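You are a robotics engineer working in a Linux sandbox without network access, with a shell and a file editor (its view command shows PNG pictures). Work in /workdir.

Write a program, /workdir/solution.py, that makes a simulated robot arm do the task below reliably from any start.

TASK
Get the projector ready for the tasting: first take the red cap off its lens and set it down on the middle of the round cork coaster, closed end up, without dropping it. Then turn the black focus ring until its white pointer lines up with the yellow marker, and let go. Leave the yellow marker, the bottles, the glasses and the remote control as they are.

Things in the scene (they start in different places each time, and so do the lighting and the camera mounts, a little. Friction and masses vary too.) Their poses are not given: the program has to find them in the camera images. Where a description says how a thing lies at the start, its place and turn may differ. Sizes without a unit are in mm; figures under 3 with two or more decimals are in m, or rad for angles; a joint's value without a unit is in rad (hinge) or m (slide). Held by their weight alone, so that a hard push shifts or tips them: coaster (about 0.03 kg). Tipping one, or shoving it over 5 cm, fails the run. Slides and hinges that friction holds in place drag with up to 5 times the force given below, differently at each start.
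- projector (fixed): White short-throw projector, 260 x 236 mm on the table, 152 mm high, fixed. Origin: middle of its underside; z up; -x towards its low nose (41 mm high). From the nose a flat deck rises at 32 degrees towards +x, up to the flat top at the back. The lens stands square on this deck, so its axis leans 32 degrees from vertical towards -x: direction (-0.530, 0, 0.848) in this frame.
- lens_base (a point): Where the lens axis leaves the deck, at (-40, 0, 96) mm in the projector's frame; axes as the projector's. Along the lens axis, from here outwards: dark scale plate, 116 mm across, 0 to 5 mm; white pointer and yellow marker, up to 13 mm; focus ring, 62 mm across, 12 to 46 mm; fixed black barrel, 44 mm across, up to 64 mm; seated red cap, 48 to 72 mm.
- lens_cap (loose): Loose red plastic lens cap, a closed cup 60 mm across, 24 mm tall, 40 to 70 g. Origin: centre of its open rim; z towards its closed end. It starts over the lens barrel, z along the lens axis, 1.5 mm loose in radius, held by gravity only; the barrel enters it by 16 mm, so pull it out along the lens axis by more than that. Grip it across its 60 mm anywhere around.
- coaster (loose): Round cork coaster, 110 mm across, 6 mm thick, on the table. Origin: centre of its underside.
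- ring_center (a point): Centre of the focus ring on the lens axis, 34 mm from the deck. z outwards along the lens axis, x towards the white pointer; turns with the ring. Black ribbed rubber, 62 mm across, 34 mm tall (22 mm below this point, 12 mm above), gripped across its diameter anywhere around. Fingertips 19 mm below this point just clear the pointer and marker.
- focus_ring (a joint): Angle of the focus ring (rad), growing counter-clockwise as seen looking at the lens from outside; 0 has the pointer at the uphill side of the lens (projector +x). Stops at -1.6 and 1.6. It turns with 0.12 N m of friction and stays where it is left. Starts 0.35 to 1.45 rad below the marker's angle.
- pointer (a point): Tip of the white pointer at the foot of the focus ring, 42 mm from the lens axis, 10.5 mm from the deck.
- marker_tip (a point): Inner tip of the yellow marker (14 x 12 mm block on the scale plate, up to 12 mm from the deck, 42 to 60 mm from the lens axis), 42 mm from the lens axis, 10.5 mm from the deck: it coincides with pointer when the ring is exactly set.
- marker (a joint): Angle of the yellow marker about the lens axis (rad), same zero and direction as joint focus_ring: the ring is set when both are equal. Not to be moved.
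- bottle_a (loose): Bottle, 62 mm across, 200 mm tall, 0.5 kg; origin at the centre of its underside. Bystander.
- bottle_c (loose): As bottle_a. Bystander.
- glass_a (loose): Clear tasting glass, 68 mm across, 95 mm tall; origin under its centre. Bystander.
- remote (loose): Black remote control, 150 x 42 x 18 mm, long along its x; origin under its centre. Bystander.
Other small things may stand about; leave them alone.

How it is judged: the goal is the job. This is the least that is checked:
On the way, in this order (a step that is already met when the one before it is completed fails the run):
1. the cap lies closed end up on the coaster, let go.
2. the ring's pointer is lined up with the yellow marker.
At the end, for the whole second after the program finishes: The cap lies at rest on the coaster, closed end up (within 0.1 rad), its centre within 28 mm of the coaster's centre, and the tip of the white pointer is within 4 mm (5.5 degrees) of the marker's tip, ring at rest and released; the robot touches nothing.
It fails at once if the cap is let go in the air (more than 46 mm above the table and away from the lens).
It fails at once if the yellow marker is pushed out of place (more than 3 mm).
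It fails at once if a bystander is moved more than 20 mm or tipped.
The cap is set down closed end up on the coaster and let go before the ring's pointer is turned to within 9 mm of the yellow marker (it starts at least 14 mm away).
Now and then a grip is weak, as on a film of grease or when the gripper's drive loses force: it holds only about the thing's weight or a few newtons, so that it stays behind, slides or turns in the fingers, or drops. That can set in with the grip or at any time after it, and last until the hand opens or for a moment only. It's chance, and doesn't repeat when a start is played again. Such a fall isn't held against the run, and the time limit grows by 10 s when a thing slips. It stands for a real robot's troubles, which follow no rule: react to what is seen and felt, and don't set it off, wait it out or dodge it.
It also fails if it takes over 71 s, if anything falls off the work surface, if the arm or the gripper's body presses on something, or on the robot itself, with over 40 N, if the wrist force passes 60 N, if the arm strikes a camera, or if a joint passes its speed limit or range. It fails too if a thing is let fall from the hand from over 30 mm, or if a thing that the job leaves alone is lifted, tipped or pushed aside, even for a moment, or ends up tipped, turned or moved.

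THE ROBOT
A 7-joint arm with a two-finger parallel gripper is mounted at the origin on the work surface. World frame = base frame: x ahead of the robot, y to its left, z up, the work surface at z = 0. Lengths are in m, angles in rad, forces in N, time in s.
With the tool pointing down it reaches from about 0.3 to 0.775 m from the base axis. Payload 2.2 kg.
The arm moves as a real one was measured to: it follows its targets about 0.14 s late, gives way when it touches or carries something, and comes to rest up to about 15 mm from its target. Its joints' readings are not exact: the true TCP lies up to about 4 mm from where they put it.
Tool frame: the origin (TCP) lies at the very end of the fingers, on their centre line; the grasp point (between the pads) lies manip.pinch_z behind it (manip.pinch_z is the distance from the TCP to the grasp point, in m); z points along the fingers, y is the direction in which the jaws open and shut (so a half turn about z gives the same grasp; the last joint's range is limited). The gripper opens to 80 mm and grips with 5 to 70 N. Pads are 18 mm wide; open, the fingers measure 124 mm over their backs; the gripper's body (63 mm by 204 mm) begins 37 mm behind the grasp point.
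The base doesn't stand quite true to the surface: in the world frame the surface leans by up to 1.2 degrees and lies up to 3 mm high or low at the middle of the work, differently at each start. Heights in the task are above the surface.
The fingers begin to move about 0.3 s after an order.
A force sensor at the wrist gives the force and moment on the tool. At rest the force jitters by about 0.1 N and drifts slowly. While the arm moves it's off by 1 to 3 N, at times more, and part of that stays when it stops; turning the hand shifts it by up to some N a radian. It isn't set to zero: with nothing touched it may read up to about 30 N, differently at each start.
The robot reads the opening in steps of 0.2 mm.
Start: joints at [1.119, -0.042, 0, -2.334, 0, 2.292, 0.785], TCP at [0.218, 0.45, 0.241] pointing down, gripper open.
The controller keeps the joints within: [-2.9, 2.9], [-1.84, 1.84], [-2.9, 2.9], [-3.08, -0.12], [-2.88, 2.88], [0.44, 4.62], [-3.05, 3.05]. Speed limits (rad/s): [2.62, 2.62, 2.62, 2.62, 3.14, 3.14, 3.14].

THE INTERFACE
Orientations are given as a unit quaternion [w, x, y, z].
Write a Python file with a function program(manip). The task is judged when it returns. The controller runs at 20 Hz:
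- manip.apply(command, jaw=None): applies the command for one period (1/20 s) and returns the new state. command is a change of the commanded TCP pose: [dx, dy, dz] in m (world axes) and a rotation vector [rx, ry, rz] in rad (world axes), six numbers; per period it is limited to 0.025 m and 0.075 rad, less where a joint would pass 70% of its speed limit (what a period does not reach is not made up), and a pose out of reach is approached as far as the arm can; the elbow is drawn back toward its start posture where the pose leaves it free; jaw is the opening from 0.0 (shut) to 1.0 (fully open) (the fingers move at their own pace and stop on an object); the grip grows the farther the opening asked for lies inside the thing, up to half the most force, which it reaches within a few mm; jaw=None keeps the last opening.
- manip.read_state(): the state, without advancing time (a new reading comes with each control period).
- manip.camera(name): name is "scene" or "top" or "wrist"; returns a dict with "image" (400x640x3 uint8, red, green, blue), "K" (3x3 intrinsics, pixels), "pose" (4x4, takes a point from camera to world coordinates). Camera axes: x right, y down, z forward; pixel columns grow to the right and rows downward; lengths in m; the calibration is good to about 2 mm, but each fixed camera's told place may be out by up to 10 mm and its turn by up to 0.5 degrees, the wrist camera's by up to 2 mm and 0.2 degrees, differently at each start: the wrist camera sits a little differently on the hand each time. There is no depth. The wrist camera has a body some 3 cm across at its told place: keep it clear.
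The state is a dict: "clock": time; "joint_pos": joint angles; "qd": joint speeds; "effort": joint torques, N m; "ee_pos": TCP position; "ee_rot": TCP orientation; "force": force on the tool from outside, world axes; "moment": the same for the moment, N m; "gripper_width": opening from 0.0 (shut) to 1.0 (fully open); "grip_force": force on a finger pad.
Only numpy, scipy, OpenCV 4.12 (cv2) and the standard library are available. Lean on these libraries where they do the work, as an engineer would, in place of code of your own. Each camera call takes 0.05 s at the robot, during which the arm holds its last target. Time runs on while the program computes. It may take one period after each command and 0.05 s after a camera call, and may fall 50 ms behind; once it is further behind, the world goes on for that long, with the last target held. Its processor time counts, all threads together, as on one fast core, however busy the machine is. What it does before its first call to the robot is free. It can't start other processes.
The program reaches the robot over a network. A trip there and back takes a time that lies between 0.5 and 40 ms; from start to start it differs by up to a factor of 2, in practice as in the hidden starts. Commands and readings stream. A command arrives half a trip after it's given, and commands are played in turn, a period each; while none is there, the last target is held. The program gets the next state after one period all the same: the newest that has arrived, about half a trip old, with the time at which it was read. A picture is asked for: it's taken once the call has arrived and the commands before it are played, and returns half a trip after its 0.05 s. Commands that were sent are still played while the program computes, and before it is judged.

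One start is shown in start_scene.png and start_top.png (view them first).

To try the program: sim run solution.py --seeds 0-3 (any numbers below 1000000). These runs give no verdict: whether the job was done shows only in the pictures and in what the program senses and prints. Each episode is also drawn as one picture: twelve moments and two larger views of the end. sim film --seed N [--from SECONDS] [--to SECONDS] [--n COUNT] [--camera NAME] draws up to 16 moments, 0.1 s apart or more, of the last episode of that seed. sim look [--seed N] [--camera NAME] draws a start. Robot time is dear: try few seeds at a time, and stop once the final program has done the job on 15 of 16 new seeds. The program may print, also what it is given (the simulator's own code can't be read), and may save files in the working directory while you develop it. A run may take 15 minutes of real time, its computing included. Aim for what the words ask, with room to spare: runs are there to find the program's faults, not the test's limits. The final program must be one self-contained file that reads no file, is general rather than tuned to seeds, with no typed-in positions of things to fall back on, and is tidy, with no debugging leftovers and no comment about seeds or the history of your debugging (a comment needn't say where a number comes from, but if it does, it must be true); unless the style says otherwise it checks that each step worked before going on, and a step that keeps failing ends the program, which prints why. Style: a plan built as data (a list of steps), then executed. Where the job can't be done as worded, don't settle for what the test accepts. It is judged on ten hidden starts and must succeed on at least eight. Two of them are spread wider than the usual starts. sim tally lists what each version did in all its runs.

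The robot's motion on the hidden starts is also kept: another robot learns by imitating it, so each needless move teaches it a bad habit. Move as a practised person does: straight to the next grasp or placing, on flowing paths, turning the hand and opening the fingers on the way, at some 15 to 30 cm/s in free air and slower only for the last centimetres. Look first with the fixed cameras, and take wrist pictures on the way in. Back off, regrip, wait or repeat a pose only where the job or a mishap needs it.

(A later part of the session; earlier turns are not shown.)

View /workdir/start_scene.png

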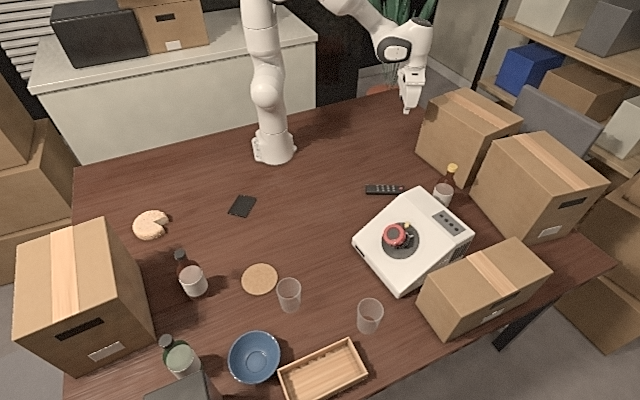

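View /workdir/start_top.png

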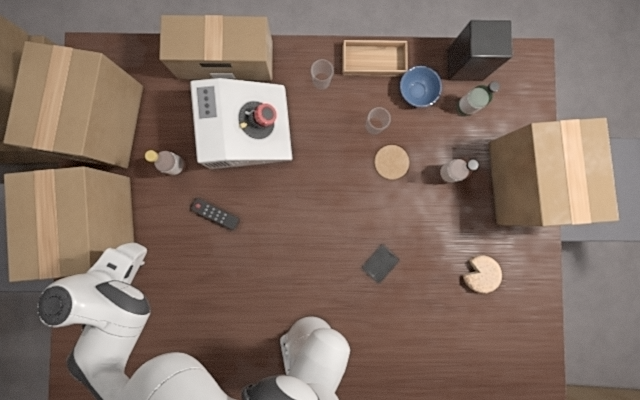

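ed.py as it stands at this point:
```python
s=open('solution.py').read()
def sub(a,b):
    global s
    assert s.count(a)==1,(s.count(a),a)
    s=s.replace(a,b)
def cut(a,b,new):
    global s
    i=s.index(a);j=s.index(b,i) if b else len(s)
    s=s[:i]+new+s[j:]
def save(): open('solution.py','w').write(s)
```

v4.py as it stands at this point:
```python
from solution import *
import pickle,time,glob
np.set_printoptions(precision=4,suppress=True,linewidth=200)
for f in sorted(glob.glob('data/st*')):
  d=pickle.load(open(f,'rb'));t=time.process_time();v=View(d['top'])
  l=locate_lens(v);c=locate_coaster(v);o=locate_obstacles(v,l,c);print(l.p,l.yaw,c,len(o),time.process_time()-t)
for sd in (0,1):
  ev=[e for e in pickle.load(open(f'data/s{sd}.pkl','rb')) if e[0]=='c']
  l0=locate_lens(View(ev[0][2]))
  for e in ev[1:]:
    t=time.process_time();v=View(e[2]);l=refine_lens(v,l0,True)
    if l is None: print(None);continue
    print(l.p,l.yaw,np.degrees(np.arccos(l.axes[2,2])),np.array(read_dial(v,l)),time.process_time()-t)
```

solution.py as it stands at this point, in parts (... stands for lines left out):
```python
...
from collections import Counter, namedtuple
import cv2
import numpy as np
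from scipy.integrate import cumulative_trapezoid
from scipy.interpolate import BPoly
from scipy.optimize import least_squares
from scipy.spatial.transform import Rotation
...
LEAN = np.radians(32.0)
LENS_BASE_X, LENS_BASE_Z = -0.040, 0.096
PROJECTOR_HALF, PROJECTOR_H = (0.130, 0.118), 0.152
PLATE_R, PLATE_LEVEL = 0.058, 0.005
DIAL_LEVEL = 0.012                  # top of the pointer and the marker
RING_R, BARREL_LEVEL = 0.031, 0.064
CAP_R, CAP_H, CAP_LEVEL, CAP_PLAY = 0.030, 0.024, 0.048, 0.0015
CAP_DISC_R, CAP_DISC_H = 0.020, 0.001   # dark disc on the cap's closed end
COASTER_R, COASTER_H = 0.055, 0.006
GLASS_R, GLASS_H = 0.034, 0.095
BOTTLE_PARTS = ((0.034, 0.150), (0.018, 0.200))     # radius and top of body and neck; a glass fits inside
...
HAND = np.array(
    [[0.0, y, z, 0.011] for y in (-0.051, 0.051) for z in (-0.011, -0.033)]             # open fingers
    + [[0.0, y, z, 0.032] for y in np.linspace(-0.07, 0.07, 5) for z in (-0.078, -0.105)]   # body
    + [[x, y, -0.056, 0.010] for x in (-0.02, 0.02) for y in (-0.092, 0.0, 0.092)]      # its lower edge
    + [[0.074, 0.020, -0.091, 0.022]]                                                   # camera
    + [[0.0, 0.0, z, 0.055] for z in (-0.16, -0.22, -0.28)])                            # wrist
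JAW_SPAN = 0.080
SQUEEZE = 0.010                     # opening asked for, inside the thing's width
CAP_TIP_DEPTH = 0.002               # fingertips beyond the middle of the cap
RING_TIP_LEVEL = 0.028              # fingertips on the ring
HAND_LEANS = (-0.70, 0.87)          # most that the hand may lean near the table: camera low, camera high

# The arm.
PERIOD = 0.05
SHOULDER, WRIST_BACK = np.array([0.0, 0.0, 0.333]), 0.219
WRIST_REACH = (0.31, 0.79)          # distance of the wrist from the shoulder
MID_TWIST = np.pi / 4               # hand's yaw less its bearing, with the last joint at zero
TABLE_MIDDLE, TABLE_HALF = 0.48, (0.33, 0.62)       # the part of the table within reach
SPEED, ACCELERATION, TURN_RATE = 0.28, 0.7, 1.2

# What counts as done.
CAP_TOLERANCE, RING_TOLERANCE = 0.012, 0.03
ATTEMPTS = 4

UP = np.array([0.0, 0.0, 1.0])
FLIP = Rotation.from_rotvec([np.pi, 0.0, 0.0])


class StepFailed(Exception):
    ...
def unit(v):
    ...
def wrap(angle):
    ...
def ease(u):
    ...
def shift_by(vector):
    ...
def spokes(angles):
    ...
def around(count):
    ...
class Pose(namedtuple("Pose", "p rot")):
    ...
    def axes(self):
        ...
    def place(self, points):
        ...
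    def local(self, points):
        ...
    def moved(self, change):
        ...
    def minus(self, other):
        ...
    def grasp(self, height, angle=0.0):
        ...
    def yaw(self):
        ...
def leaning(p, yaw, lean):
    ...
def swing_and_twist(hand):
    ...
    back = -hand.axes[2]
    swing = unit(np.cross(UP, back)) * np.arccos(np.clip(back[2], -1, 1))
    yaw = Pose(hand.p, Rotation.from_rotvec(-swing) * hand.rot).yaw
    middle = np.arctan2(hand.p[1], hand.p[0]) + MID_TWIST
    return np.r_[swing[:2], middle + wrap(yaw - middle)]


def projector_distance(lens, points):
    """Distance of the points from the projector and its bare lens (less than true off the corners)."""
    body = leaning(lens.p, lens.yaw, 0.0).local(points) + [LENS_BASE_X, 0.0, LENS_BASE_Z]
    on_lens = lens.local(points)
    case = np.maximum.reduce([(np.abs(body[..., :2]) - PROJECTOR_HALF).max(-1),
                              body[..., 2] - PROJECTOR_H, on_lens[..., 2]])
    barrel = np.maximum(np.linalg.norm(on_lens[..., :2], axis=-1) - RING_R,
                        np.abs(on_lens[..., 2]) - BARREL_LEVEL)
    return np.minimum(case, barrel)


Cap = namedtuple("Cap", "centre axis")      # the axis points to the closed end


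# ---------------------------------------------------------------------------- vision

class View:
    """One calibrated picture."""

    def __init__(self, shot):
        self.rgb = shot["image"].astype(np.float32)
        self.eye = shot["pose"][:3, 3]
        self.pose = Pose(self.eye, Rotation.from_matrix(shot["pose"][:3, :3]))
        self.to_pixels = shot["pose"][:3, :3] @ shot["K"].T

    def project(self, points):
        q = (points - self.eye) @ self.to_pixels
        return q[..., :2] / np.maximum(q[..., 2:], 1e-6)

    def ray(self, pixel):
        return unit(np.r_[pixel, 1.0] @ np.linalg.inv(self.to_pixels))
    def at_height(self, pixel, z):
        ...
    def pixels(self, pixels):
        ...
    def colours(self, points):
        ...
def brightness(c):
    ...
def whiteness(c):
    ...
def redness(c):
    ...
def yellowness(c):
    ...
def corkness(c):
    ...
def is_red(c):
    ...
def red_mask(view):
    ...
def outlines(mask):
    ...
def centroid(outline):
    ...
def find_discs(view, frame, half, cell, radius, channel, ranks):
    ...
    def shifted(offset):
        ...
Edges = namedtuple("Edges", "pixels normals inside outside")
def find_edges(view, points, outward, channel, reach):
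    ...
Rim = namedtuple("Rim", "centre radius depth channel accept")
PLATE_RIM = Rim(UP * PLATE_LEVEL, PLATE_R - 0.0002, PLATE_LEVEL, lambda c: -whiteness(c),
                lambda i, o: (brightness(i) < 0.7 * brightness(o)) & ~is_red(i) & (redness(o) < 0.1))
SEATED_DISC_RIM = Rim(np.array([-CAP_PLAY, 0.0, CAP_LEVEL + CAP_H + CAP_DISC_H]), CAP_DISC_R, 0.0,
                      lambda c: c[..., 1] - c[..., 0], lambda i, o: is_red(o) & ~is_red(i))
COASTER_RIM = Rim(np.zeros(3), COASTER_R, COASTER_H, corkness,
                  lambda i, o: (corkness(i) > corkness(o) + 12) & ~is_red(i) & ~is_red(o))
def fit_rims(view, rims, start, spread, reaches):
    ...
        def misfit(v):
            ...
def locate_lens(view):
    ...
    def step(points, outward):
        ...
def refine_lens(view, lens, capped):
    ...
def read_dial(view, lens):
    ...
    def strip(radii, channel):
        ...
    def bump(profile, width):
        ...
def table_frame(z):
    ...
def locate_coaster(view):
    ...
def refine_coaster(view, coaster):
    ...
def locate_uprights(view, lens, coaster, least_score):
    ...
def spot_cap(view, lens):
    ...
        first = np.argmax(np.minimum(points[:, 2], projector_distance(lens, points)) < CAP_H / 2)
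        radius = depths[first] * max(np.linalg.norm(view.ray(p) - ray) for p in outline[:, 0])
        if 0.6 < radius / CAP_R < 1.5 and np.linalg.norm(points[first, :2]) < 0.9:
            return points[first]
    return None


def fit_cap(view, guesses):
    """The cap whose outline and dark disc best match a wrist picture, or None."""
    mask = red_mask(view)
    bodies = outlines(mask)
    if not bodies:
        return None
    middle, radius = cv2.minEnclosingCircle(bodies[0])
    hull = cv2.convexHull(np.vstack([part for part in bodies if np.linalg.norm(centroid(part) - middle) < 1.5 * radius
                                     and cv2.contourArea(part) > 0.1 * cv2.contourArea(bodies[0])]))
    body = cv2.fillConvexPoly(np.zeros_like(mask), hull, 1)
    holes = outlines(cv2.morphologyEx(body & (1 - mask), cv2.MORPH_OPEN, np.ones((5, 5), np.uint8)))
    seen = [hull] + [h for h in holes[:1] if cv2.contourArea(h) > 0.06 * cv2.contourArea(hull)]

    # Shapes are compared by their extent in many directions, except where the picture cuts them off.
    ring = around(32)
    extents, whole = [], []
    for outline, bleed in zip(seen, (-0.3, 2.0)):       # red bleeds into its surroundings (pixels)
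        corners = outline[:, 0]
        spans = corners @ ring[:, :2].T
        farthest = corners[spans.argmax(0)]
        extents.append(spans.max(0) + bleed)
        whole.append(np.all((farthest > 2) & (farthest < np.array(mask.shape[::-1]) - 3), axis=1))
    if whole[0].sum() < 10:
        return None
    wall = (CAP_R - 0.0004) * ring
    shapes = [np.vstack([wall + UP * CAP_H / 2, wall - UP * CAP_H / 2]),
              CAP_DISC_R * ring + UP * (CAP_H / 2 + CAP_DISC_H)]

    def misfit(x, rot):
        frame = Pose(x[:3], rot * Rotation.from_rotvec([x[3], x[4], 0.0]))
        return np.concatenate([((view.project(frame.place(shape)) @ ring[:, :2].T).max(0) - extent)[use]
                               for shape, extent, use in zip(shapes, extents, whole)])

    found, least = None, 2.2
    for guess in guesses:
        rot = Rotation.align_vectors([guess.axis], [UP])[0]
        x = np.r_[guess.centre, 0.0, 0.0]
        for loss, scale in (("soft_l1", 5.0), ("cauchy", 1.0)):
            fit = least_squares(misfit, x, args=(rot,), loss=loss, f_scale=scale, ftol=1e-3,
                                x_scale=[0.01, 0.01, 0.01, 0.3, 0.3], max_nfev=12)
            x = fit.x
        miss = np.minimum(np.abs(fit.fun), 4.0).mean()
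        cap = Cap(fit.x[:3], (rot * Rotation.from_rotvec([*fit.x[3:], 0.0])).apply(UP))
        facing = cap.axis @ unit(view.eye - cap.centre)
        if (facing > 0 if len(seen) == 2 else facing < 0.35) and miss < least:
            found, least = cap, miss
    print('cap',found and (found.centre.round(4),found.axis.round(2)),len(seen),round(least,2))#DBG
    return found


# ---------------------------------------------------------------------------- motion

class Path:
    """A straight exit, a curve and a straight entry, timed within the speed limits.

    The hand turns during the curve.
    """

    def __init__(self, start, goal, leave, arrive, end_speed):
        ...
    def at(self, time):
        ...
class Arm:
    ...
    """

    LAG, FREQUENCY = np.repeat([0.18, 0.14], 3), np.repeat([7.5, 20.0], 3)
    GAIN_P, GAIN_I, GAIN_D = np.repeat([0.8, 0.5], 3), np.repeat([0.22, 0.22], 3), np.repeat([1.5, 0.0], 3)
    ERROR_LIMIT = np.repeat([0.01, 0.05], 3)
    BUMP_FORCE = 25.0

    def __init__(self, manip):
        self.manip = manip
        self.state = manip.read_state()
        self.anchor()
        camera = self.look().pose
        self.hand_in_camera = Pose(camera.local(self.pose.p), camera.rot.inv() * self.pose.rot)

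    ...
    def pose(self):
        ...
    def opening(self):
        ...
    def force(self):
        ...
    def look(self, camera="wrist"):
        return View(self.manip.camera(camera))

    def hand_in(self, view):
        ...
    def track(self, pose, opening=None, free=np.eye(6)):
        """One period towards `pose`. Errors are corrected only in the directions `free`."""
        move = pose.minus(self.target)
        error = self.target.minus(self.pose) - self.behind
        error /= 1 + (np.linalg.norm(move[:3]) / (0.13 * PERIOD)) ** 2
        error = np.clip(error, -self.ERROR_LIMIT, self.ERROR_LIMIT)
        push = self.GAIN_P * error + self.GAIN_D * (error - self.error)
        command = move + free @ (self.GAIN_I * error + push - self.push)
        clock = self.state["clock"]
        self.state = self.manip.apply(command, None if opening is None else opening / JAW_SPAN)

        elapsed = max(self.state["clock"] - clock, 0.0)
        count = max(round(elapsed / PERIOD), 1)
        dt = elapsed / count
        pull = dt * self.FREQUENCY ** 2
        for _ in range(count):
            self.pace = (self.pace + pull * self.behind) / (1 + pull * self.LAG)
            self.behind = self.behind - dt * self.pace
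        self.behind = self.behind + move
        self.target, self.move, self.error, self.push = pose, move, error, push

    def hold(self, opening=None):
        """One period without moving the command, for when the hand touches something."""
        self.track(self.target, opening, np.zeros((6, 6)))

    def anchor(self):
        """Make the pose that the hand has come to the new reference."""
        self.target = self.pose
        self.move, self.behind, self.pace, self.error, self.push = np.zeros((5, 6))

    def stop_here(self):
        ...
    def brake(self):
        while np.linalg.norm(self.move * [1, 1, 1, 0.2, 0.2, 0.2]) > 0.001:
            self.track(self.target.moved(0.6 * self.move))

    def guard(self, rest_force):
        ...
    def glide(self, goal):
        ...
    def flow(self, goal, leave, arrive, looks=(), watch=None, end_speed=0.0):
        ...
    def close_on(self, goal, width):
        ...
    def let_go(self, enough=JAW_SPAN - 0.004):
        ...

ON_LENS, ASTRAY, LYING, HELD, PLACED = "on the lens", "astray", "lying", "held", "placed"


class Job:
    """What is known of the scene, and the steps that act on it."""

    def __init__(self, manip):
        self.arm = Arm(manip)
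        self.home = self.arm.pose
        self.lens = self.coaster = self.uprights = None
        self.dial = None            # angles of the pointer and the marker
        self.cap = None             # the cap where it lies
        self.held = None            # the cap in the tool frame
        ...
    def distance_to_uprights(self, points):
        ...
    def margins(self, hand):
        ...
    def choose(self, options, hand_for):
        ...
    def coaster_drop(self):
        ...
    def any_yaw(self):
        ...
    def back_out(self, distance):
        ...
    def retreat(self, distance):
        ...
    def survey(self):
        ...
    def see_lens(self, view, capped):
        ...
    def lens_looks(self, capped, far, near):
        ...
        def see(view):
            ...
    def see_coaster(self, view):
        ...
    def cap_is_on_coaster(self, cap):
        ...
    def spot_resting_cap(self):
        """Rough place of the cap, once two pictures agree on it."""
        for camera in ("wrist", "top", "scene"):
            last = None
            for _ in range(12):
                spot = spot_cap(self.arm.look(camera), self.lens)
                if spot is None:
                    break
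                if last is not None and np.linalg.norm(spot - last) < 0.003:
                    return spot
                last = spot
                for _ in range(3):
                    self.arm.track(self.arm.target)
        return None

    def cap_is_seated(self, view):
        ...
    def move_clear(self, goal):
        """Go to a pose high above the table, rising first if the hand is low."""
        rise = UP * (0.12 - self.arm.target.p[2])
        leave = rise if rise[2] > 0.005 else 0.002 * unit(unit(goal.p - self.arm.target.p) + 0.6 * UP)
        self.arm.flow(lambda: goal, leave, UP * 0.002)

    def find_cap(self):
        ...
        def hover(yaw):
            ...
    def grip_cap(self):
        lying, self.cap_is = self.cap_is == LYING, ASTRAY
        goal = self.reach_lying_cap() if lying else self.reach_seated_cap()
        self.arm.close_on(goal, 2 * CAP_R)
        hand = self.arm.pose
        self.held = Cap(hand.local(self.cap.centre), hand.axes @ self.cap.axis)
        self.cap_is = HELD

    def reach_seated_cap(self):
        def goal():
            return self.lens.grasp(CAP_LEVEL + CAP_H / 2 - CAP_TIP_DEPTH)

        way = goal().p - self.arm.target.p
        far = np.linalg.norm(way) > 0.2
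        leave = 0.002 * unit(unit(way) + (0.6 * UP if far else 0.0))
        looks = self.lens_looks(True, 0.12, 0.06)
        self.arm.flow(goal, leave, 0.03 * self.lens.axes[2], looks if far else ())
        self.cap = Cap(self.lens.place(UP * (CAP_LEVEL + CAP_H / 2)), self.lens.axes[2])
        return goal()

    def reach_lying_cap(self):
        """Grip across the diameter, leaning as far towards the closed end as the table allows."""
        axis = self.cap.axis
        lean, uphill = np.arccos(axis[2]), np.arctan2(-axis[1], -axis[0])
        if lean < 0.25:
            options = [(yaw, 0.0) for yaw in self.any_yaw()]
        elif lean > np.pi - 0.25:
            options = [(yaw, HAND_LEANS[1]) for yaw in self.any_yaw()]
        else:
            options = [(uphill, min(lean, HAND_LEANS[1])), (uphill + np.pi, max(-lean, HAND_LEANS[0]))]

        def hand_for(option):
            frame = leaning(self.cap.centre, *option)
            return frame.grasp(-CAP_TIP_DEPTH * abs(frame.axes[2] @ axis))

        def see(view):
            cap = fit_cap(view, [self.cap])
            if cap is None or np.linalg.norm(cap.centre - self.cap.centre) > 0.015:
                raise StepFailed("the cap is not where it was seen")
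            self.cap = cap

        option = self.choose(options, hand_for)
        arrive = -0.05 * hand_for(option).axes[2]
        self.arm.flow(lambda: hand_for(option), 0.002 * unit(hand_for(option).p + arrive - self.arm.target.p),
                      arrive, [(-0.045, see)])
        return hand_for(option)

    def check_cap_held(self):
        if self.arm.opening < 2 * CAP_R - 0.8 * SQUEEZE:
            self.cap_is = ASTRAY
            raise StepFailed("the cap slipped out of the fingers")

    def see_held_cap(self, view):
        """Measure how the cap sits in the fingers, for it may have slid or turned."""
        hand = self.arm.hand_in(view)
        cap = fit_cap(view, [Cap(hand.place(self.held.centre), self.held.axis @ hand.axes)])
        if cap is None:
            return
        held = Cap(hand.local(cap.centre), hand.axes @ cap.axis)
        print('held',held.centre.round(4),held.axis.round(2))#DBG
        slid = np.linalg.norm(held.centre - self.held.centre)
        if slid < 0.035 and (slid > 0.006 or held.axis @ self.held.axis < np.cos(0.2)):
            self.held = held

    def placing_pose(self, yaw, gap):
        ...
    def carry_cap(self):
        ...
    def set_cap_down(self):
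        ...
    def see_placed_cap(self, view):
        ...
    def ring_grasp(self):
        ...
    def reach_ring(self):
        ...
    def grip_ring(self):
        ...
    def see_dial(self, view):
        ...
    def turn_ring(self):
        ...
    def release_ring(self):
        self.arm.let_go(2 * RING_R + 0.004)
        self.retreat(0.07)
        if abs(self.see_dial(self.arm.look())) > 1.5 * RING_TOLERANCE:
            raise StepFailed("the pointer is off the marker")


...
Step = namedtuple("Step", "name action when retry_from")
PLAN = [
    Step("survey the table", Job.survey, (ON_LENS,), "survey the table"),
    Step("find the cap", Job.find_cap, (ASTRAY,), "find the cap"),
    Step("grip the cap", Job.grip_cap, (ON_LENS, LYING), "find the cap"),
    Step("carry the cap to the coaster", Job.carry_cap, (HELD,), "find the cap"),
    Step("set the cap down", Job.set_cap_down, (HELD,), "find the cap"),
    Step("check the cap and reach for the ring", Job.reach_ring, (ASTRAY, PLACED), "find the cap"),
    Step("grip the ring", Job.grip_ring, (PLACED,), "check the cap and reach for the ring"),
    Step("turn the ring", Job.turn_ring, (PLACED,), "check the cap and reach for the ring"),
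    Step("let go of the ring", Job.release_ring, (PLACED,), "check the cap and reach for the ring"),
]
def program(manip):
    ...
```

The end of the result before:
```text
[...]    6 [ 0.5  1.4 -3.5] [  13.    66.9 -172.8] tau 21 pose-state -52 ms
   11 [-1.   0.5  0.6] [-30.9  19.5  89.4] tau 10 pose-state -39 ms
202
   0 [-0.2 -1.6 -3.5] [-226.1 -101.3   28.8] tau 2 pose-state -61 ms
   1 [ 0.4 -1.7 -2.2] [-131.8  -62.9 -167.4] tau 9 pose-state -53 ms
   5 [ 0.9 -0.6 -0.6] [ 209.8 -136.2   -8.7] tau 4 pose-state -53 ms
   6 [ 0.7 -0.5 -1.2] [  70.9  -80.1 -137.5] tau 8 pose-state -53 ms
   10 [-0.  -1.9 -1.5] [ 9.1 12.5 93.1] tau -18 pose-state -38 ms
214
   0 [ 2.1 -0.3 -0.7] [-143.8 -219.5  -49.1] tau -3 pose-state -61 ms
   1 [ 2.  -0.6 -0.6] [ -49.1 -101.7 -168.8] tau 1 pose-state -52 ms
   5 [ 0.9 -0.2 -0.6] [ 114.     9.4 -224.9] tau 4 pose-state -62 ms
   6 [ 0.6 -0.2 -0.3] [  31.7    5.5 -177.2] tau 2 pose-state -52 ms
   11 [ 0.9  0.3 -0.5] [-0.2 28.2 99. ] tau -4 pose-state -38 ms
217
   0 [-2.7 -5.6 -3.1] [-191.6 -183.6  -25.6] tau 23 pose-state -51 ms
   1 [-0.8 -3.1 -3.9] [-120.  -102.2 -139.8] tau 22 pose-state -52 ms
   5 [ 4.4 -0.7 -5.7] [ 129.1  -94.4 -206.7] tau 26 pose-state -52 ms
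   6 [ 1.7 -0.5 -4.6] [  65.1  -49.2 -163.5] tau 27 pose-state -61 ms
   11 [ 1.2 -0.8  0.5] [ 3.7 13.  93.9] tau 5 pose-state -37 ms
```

```bash
cd /workdir; grep -e '^seed' -e '^    cap' -e held last.txt | cut -c1-110; cat > w3.py <<'E'
from solution import *
import pickle,sys
L=[]
for s in sys.argv[1:]:
    c=[e[2] for e in pickle.load(open(f'data/s{s}.pkl','rb')) if e[0]=='c' and e[1]=='wrist']
    r=[]
    for d in (c[3],c[5]):
        im=d['image'][...,::-1].copy();cs,_=cv2.findContours(red_mask(View(d)),cv2.RETR_LIST,1);cv2.drawContours(im,cs,-1,(0,255,0));r.append(im[:,:480])
    L.append(np.hstack(r))
cv2.imwrite('w.png',np.vstack([np.hstack(L[i:i+2]) for i in range(0,len(L),2)]))
E
python3 w3.py 179 217 214 154 126 202
```

View /workdir/w.png

```text
seed 121: ran (19.54 s, 0.12 s of it while the program computed)
    cap (array([ 0.4743, -0.3787,  0.1935]), array([-0.02,  0.05,  1.  ])) 2 1.01
    held [-0.0022  0.0019 -0.0067] [ 0.03 -0.02 -1.  ]
    cap (array([ 0.4929, -0.3821,  0.0154]), array([0.01, 0.  , 1.  ])) 2 0.59
seed 126: ran (17.59 s, 0.1 s of it while the program computed)
    cap (array([ 0.4784, -0.3391,  0.1948]), array([-0.01,  0.03,  1.  ])) 2 0.8
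    held [ 0.002  -0.0005 -0.0073] [ 0.03  0.01 -1.  ]
    cap (array([ 0.4845, -0.3542,  0.0233]), array([0.  , 0.02, 1.  ])) 2 0.48
seed 154: ran (15.46 s, 0.12 s of it while the program computed)
    cap None 2 2.2
    cap (array([ 0.4759, -0.2909,  0.0146]), array([0.03, 0.03, 1.  ])) 2 1.62
seed 156: ran (15.18 s, 0.08 s of it while the program computed)
    cap (array([ 0.4595, -0.3039,  0.1973]), array([0.01, 0.04, 1.  ])) 2 0.91
    held [ 0.0016  0.0008 -0.006 ] [ 0.03  0.01 -1.  ]
    cap (array([ 0.4573, -0.3158,  0.0223]), array([0.02, 0.01, 1.  ])) 2 0.56
seed 179: ran (16.5 s, 0.11 s of it while the program computed)
    cap (array([ 0.5321, -0.2942,  0.1905]), array([-0.03,  0.1 ,  1.  ])) 2 0.84
    held [-0.0024 -0.0003 -0.0073] [ 0.09 -0.02 -1.  ]
    cap (array([ 0.5333, -0.3067,  0.0171]), array([0.04, 0.07, 1.  ])) 2 1.2
seed 202: ran (13.97 s, 0.07 s of it while the program computed)
    cap (array([ 0.4776, -0.1253,  0.1701]), array([ 0.06, -0.2 ,  0.98])) 2 0.78
    held [ 0.0019 -0.0003 -0.0075] [ 0.02  0.01 -1.  ]
    cap (array([ 0.4351, -0.1672,  0.0145]), array([0.01, 0.01, 1.  ])) 2 0.47
seed 214: ran (17.12 s, 0.12 s of it while the program computed)
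    cap (array([ 0.5373, -0.3367,  0.1938]), array([0.09, 0.15, 0.99])) 2 2.19
    held [ 0.001   0.0009 -0.0063] [ 0.16  0.1  -0.98]
    cap (array([ 0.5519, -0.3467,  0.0156]), array([0.01, 0.01, 1.  ])) 2 1.18
seed 217: ran (15.61 s, 0.12 s of it while the program computed)
    cap (array([ 0.601 , -0.1644,  0.1964]), array([0.23, 0.04, 0.97])) 2 2.16
    held [ 0.0048  0.0007 -0.0092] [ 0.21  0.1  -0.97]
    cap (array([ 0.6003, -0.1942,  0.0222]), array([ 0.06, -0.  ,  1.  ])) 2 0.76
seed 121 drawn, picture: /workdir/pics/film_32_121.png
seed 126 drawn, picture: /workdir/pics/film_32_126.png
seed 154 drawn, picture: /workdir/pics/film_32_154.png
seed 156 drawn, picture: /workdir/pics/film_32_156.png
seed 179 drawn, picture: /workdir/pics/film_32_179.png
seed 202 drawn, picture: /workdir/pics/film_32_202.png
seed 214 drawn, picture: /workdir/pics/film_32_214.png
seed 217 drawn, picture: /workdir/pics/film_32_217.png
```

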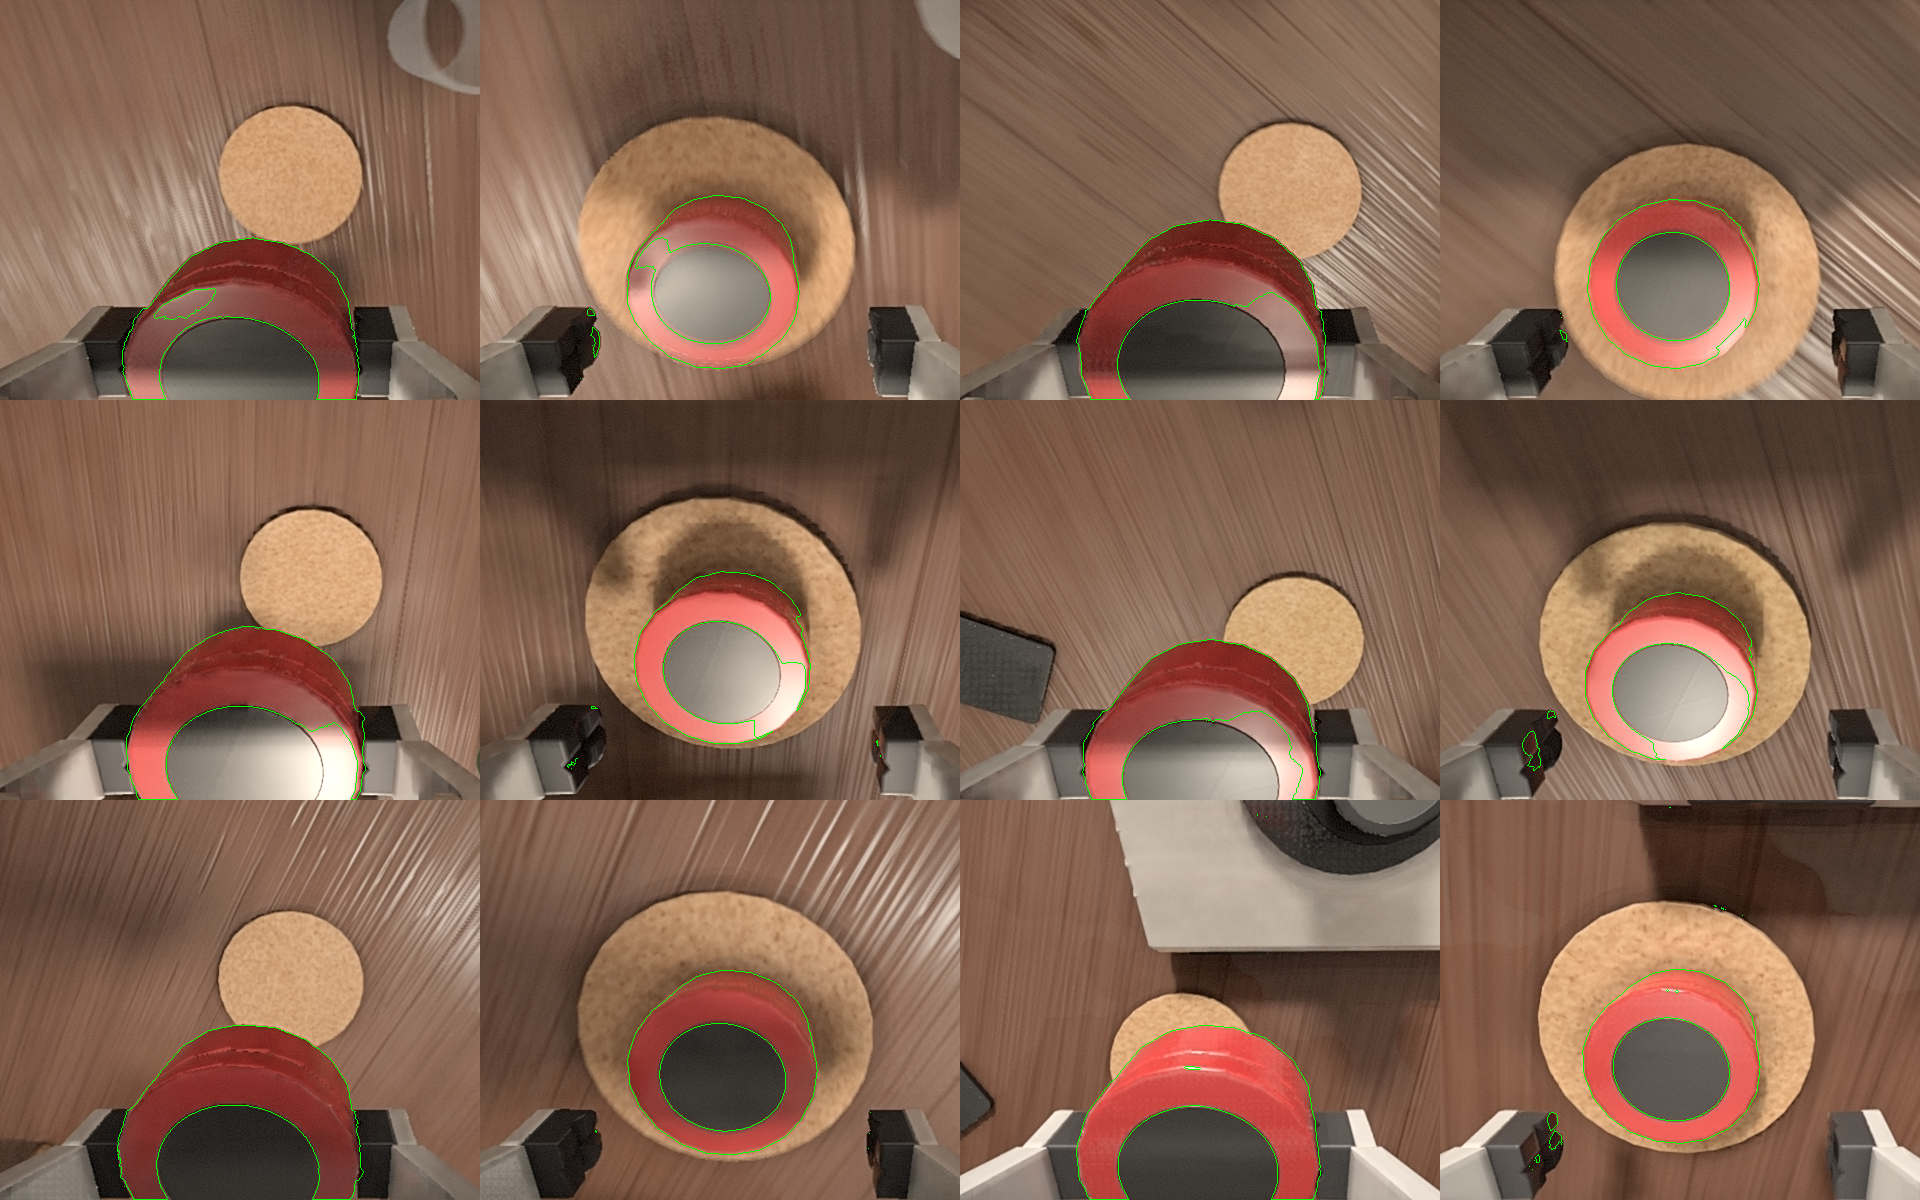

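```bash
cd /workdir; cat > edit.py <<'E'
from ed import *
cut("def fit_cap","# -------",'''def cap_edges(view):
    """Convex outline of the cap in a wrist picture, and pixels on the rim of its dark disc."""
    mask = red_mask(view)
    parts = outlines(mask)
    if not parts:
        return None, None
    middle, radius = cv2.minEnclosingCircle(parts[0])
    hull = cv2.convexHull(np.vstack([part for part in parts if np.linalg.norm(centroid(part) - middle) < 1.5 * radius
                                     and cv2.contourArea(part) > 0.1 * cv2.contourArea(parts[0])]))
    not_red = cv2.fillConvexPoly(np.zeros_like(mask), hull, 1) & (1 - mask)
    holes, _ = cv2.findContours(cv2.morphologyEx(not_red, cv2.MORPH_OPEN, np.ones((5, 5), np.uint8)),
                                cv2.RETR_EXTERNAL, cv2.CHAIN_APPROX_NONE)
    hole = max(holes, key=cv2.contourArea, default=None)
    if hole is None or cv2.contourArea(hole) < 0.06 * cv2.contourArea(hull):
        return hull[:, 0], np.zeros((0, 2))
    rim = hole[::len(hole) // 48 + 1, 0]
    nearby = redness(view.pixels(rim[:, None] + 3.5 * around(8)[:, :2]))
    return hull[:, 0], rim[np.ptp(nearby, axis=1) > 0.18]      # the disc ends sharply, glare fades


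def fit_cap(view, guesses, worst_miss=2.2):
    """The cap whose outline and dark disc best match a wrist picture, or None."""
    hull, rim = cap_edges(view)
    if hull is None:
        return None

    # Shapes are compared by their extent in many directions, except where the picture cuts them off.
    ring = around(32)
    hull_spans, rim_spans = hull @ ring[:, :2].T, rim @ ring[:, :2].T
    farthest = hull[hull_spans.argmax(0)]
    whole = np.all((farthest > 2) & (farthest < np.array(view.rgb.shape[1::-1]) - 3), axis=1)
    if whole.sum() < 10:
        return None
    wall = (CAP_R - 0.0002) * ring
    shapes = np.vstack([wall + UP * CAP_H / 2, wall - UP * CAP_H / 2]), CAP_DISC_R * ring + UP * (CAP_H / 2 + CAP_DISC_H)

    def misfit(x, rot):
        frame = Pose(x[:3], rot * Rotation.from_rotvec([x[3], x[4], 0.0]))
        body, disc = ((view.project(frame.place(shape)) @ ring[:, :2].T).max(0) for shape in shapes)
        return np.r_[(body - hull_spans.max(0))[whole], (rim_spans - disc).max(1) + RED_BLEED]

    found = None
    for guess in guesses:
        rot = Rotation.align_vectors([guess.axis], [UP])[0]
        x = np.r_[guess.centre, 0.0, 0.0]
        for loss, scale in (("soft_l1", 5.0), ("cauchy", 1.0)):
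            fit = least_squares(misfit, x, args=(rot,), loss=loss, f_scale=scale, ftol=1e-3,
                                x_scale=[0.01, 0.01, 0.01, 0.3, 0.3], max_nfev=12)
            x = fit.x
        miss = np.minimum(np.abs(fit.fun), 4.0).mean()
        cap = Cap(x[:3], (rot * Rotation.from_rotvec([x[3], x[4], 0.0])).apply(UP))
        facing = cap.axis @ unit(view.eye - cap.centre)
        if (facing > 0 if len(rim) > 5 else facing < 0.35) and miss < worst_miss:
            found, worst_miss = cap, miss
    print('cap',found and (found.centre.round(4),found.axis.round(2)),len(rim),round(worst_miss,2))#DBG
    return found


''')
sub("# What counts as done.\nCAP_TOLERANCE, RING_TOLERANCE = 0.012, 0.03","""# The cameras.
PICTURE_AGE = 0.011                 # a wrist picture is about this much older than its pose (s)
RED_BLEED = 1.5                     # red spreads this far into the cap's disc (pixels)

# What counts as done.
CAP_TOLERANCE, RING_TOLERANCE = 0.012, 0.022""")
sub("CAP_TIP_DEPTH =","FIRM_GRIP = 15.0                    # pad force below which the grip has gone weak (N)\nCAP_TIP_DEPTH =")
cut('''    """One calibrated picture."""''',"    def project",'''    """One calibrated picture. `correction` is a change of the camera's told pose."""

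    def __init__(self, shot, correction=np.zeros(6)):
        self.rgb = shot["image"].astype(np.float32)
        self.pose = Pose(shot["pose"][:3, 3], Rotation.from_matrix(shot["pose"][:3, :3])).moved(correction)
        self.eye = self.pose.p
        self.to_pixels = self.pose.axes.T @ shot["K"].T

''')
sub('''        return View(self.manip.camera(camera))
''','''        shot = self.manip.camera(camera)
        if camera != "wrist":
            return View(shot)
        velocity = self.pace + shift_by(np.cross(self.pace[3:], shot["pose"][:3, 3] - self.pose.p))
        return View(shot, -PICTURE_AGE * velocity)
''')
cut("        error = self.target.minus(self.pose) - self.behind\n","        clock =",'''        error = np.clip(self.target.minus(self.pose) - self.behind, -self.ERROR_LIMIT, self.ERROR_LIMIT)
        speed = max(np.linalg.norm(move[:3]) / PERIOD, 0.6 * np.linalg.norm(self.pace[:3]))
        weight = 1 / (1 + (speed / 0.13) ** 2)      # the lag is known too poorly to correct much at speed
        push = weight * (self.GAIN_P * error + self.GAIN_D * (error - self.error))
        command = move + free @ (weight * self.GAIN_I * error + push - self.push)
''')
sub("0.6 * self.move","0.65 * self.move")
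sub("hand.axes)])\n        if cap is None:","hand.axes)], worst_miss=1.5)\n        if cap is None:")
sub("np.cos(0.2))","np.cos(0.25))")
sub('''            raise StepFailed("the cap slipped out of the fingers")
''','''            raise StepFailed("the cap slipped out of the fingers")
        lift = np.linalg.norm(self.arm.pose.p - self.seated_grasp().p)
        if self.arm.state["grip_force"] < FIRM_GRIP and lift < 0.007:
            self.arm.stop_here()
            self.cap_is = ON_LENS
            raise StepFailed("the grip went weak with the cap still on the lens")
''')
cut("    def reach_seated_cap","    def reach_lying_cap",'''    def seated_grasp(self):
        return self.lens.grasp(CAP_LEVEL + CAP_H / 2 - CAP_TIP_DEPTH)

    def reach_seated_cap(self):
        arm, entry = self.arm, 0.03 * self.lens.axes[2]
        way = self.seated_grasp().p - arm.target.p
        if np.linalg.norm(way) > 0.2:
            arm.flow(self.seated_grasp, setting_off(way, 0.6), entry, self.lens_looks(True, 0.12, 0.055))
        elif np.linalg.norm(way) > 0.04:
            arm.flow(self.seated_grasp, setting_off(way + entry, 0.0), entry)
        else:
            arm.let_go()
            arm.glide(self.seated_grasp())
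        self.cap = Cap(self.lens.place(UP * (CAP_LEVEL + CAP_H / 2)), self.lens.axes[2])
        return self.seated_grasp()

''')
sub("0.002 * unit(unit(goal.p - self.arm.target.p) + 0.6 * UP)","setting_off(goal.p - self.arm.target.p, 0.6)")
sub("0.002 * unit(hand_for(option).p + arrive - self.arm.target.p),\n                      arrive, [(-0.045, see)])","leave, arrive, [(-0.045, see)])")
sub("        self.arm.flow(lambda: hand_for(option)","        leave = setting_off(hand_for(option).p + arrive - self.arm.target.p, 0.3)\n        self.arm.flow(lambda: hand_for(option)")
sub("class Path:",'''def setting_off(way, climb):
    """The exit of a path that starts in free air: along `way`, climbing a little."""
    return 0.002 * unit(unit(way) + climb * UP)


class Path:''')
sub('''        self.retreat(0.07)
        if abs(self.see_dial(self.arm.look())) > 1.5 * RING_TOLERANCE:''','''        self.retreat(0.07)
        self.arm.settle()
        if abs(self.see_dial(self.arm.look())) > 2 * RING_TOLERANCE:''')
sub('''                for _ in range(3):
                    self.arm.track(self.arm.target)
''','''                self.arm.settle()
''')
sub("    def anchor(self):",'''    def settle(self):
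        """Let the arm catch up with its reference."""
        for _ in range(3):
            self.track(self.target)

    def anchor(self):''')
sub("    def __init__(self, manip):\n        self.manip","    def __init__(self, manip):\n        self.manip")
save()
E
python3 edit.py; cat > v13.py <<'E'
from solution import *
import pickle,time
np.set_printoptions(precision=3,suppress=True,linewidth=200)
for sd in (2,5,126,154,156,179,202,214,217):
  ev=pickle.load(open(f'data/s{sd}.pkl','rb'));C=[e for e in ev if e[0]=='c' and e[1]=='wrist']
  c0=View(C[0][2]).pose;h0=Pose(C[0][3]['ee_pos'],Rotation.from_quat(np.roll(C[0][3]['ee_rot'],-1)));o=Pose(c0.local(h0.p),c0.rot.inv()*h0.rot)
  for i,z in((3,-.003),(5,.03)):
    v=View(C[i][2]);H=Pose(v.pose.place(o.p),v.pose.rot*o.rot);t=time.process_time()
    c=fit_cap(v,[Cap(H.place([0,0,z]),-H.axes[2])]);print('     ',sd,c and (H.local(c.centre),H.axes@c.axis),round(time.process_time()-t,3))
l=leaning([.458,.22,.099],1.087,LEAN)
for sd in (7,8):
  for e in [e for e in pickle.load(open(f'data/s{sd}.pkl','rb')) if e[0]=='c' and e[1]=='wrist'][3:19]:
    v=View(e[2]);s=spot_cap(v,l)
    if s is not None:print(sd,round(e[3]['clock'],1),end=' ');fit_cap(v,[Cap(s,a) for a in np.vstack([UP,-UP,around(6),unit(around(3)+UP)])]) or print()
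E
python3 v13.py
```

```text
cap (array([ 0.428, -0.19 ,  0.183]), array([-0.03, -0.04,  1.  ])) 28 0.63
      2 (array([ 0.001,  0.   , -0.01 ]), array([ 0.016, -0.012, -1.   ])) 0.017
cap (array([ 0.404, -0.239,  0.013]), array([ 0.  , -0.01,  1.  ])) 46 0.58
      2 (array([ 0.003, -0.011,  0.025]), array([ 0.027,  0.018, -0.999])) 0.011
cap (array([ 0.469, -0.202,  0.19 ]), array([-0.05, -0.08,  1.  ])) 26 0.88
      5 (array([-0.002,  0.001, -0.01 ]), array([ 0.018,  0.003, -1.   ])) 0.012
cap (array([ 0.479, -0.263,  0.011]), array([ 0.01, -0.02,  1.  ])) 44 0.43
      5 (array([-0.011, -0.012,  0.028]), array([ 0.056,  0.023, -0.998])) 0.013
cap (array([ 0.478, -0.34 ,  0.194]), array([-0.  ,  0.03,  1.  ])) 31 0.74
      126 (array([ 0.002, -0.001, -0.007]), array([ 0.025,  0.008, -1.   ])) 0.011
cap (array([ 0.485, -0.355,  0.022]), array([0.01, 0.01, 1.  ])) 47 0.51
      126 (array([ 0.009, -0.005,  0.025]), array([ 0.004,  0.034, -0.999])) 0.01
cap (array([ 0.456, -0.231,  0.18 ]), array([-0.,  0.,  1.])) 14 1.04
      154 (array([-0.004, -0.001, -0.006]), array([ 0.054,  0.012, -0.998])) 0.016
cap (array([ 0.476, -0.291,  0.014]), array([0.02, 0.01, 1.  ])) 27 1.0
      154 (array([-0.003, -0.012,  0.033]), array([ 0.032,  0.037, -0.999])) 0.013
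cap (array([ 0.459, -0.304,  0.196]), array([-0.  ,  0.02,  1.  ])) 31 0.9
      156 (array([ 0.001,  0.001, -0.005]), array([ 0.011,  0.007, -1.   ])) 0.012
cap (array([ 0.457, -0.316,  0.021]), array([0.02, 0.  , 1.  ])) 43 0.6
      156 (array([ 0.   , -0.011,  0.033]), array([ 0.002,  0.03 , -1.   ])) 0.011
cap (array([ 0.532, -0.295,  0.19 ]), array([-0.03,  0.07,  1.  ])) 25 0.75
      179 (array([-0.003, -0.   , -0.006]), array([ 0.061, -0.019, -0.998])) 0.013
cap (array([ 0.533, -0.307,  0.017]), array([0.03, 0.07, 1.  ])) 29 0.88
      179 (array([-0.003, -0.011,  0.032]), array([ 0.066,  0.045, -0.997])) 0.011
cap (array([ 0.477, -0.126,  0.169]), array([ 0.05, -0.22,  0.97])) 30 0.91
      202 (array([ 0.001, -0.001, -0.006]), array([ 0.005,  0.004, -1.   ])) 0.015
cap (array([ 0.435, -0.168,  0.014]), array([0.01, 0.  , 1.  ])) 44 0.72
      202 (array([ 0.007, -0.011,  0.033]), array([ 0.017,  0.028, -0.999])) 0.015
cap (array([ 0.537, -0.338,  0.193]), array([0.  , 0.01, 1.  ])) 26 1.28
      214 (array([ 0.   ,  0.001, -0.005]), array([ 0.032,  0.006, -0.999])) 0.011
cap (array([ 0.552, -0.347,  0.015]), array([ 0.01, -0.  ,  1.  ])) 39 0.88
      214 (array([ 0.006, -0.007,  0.032]), array([ 0.004,  0.03 , -1.   ])) 0.012
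cap (array([ 0.6  , -0.165,  0.196]), array([0.04, 0.  , 1.  ])) 25 1.32
      217 (array([ 0.004,  0.001, -0.008]), array([ 0.044,  0.008, -0.999])) 0.013
cap (array([ 0.6  , -0.194,  0.021]), array([ 0.05, -0.01,  1.  ])) 45 0.86
      217 (array([-0.004, -0.012,  0.034]), array([ 0.271,  0.049, -0.961])) 0.011
7 5.2 cap (array([ 0.322, -0.055,  0.027]), array([ 0.02,  0.  , -1.  ])) 0 0.31
7 5.3 cap (array([ 0.322, -0.055,  0.028]), array([ 0.01, -0.01, -1.  ])) 0 0.26
7 5.5 cap (array([ 0.322, -0.055,  0.028]), array([ 0.02,  0.  , -1.  ])) 0 0.28
7 7.0 cap (array([ 0.317, -0.057,  0.02 ]), array([ 0.01, -0.04, -1.  ])) 0 0.3
7 8.1 cap (array([ 0.315, -0.06 ,  0.016]), array([ 0.02,  0.02, -1.  ])) 0 0.22
7 13.7 cap None 0 2.2

7 14.1 cap (array([ 0.407, -0.167,  0.037]), array([-0.48, -0.88, -0.01])) 0 0.42
7 14.2 cap (array([ 0.408, -0.167,  0.037]), array([-0.45, -0.89,  0.01])) 0 0.33
7 14.4 cap (array([ 0.406, -0.166,  0.037]), array([-0.45, -0.89,  0.04])) 0 0.41
7 15.8 cap (array([ 0.406, -0.168,  0.031]), array([-0.46, -0.89,  0.01])) 0 0.34
7 16.9 cap (array([ 0.408, -0.167,  0.033]), array([-0.47, -0.88,  0.03])) 38 0.7
7 22.4 cap (array([ 0.418, -0.172,  0.017]), array([-0.01, -0.02,  1.  ])) 44 0.56
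8 5.6 cap (array([ 0.353, -0.215,  0.031]), array([-0.12, -0.61,  0.78])) 47 1.14
8 6.7 cap (array([ 0.364, -0.189, -0.   ]), array([-0.17,  0.12, -0.98])) 0 0.16
8 6.7 
8 6.9 
8 8.2 cap (array([ 0.366, -0.188,  0.016]), array([-0.04, -0.02,  1.  ])) 39 0.74
8 8.9 cap (array([ 0.366, -0.188,  0.015]), array([-0.03, -0.  ,  1.  ])) 46 0.45
8 13.6 cap (array([ 0.313, -0.296,  0.019]), array([0.01, 0.04, 1.  ])) 27 0.61
```

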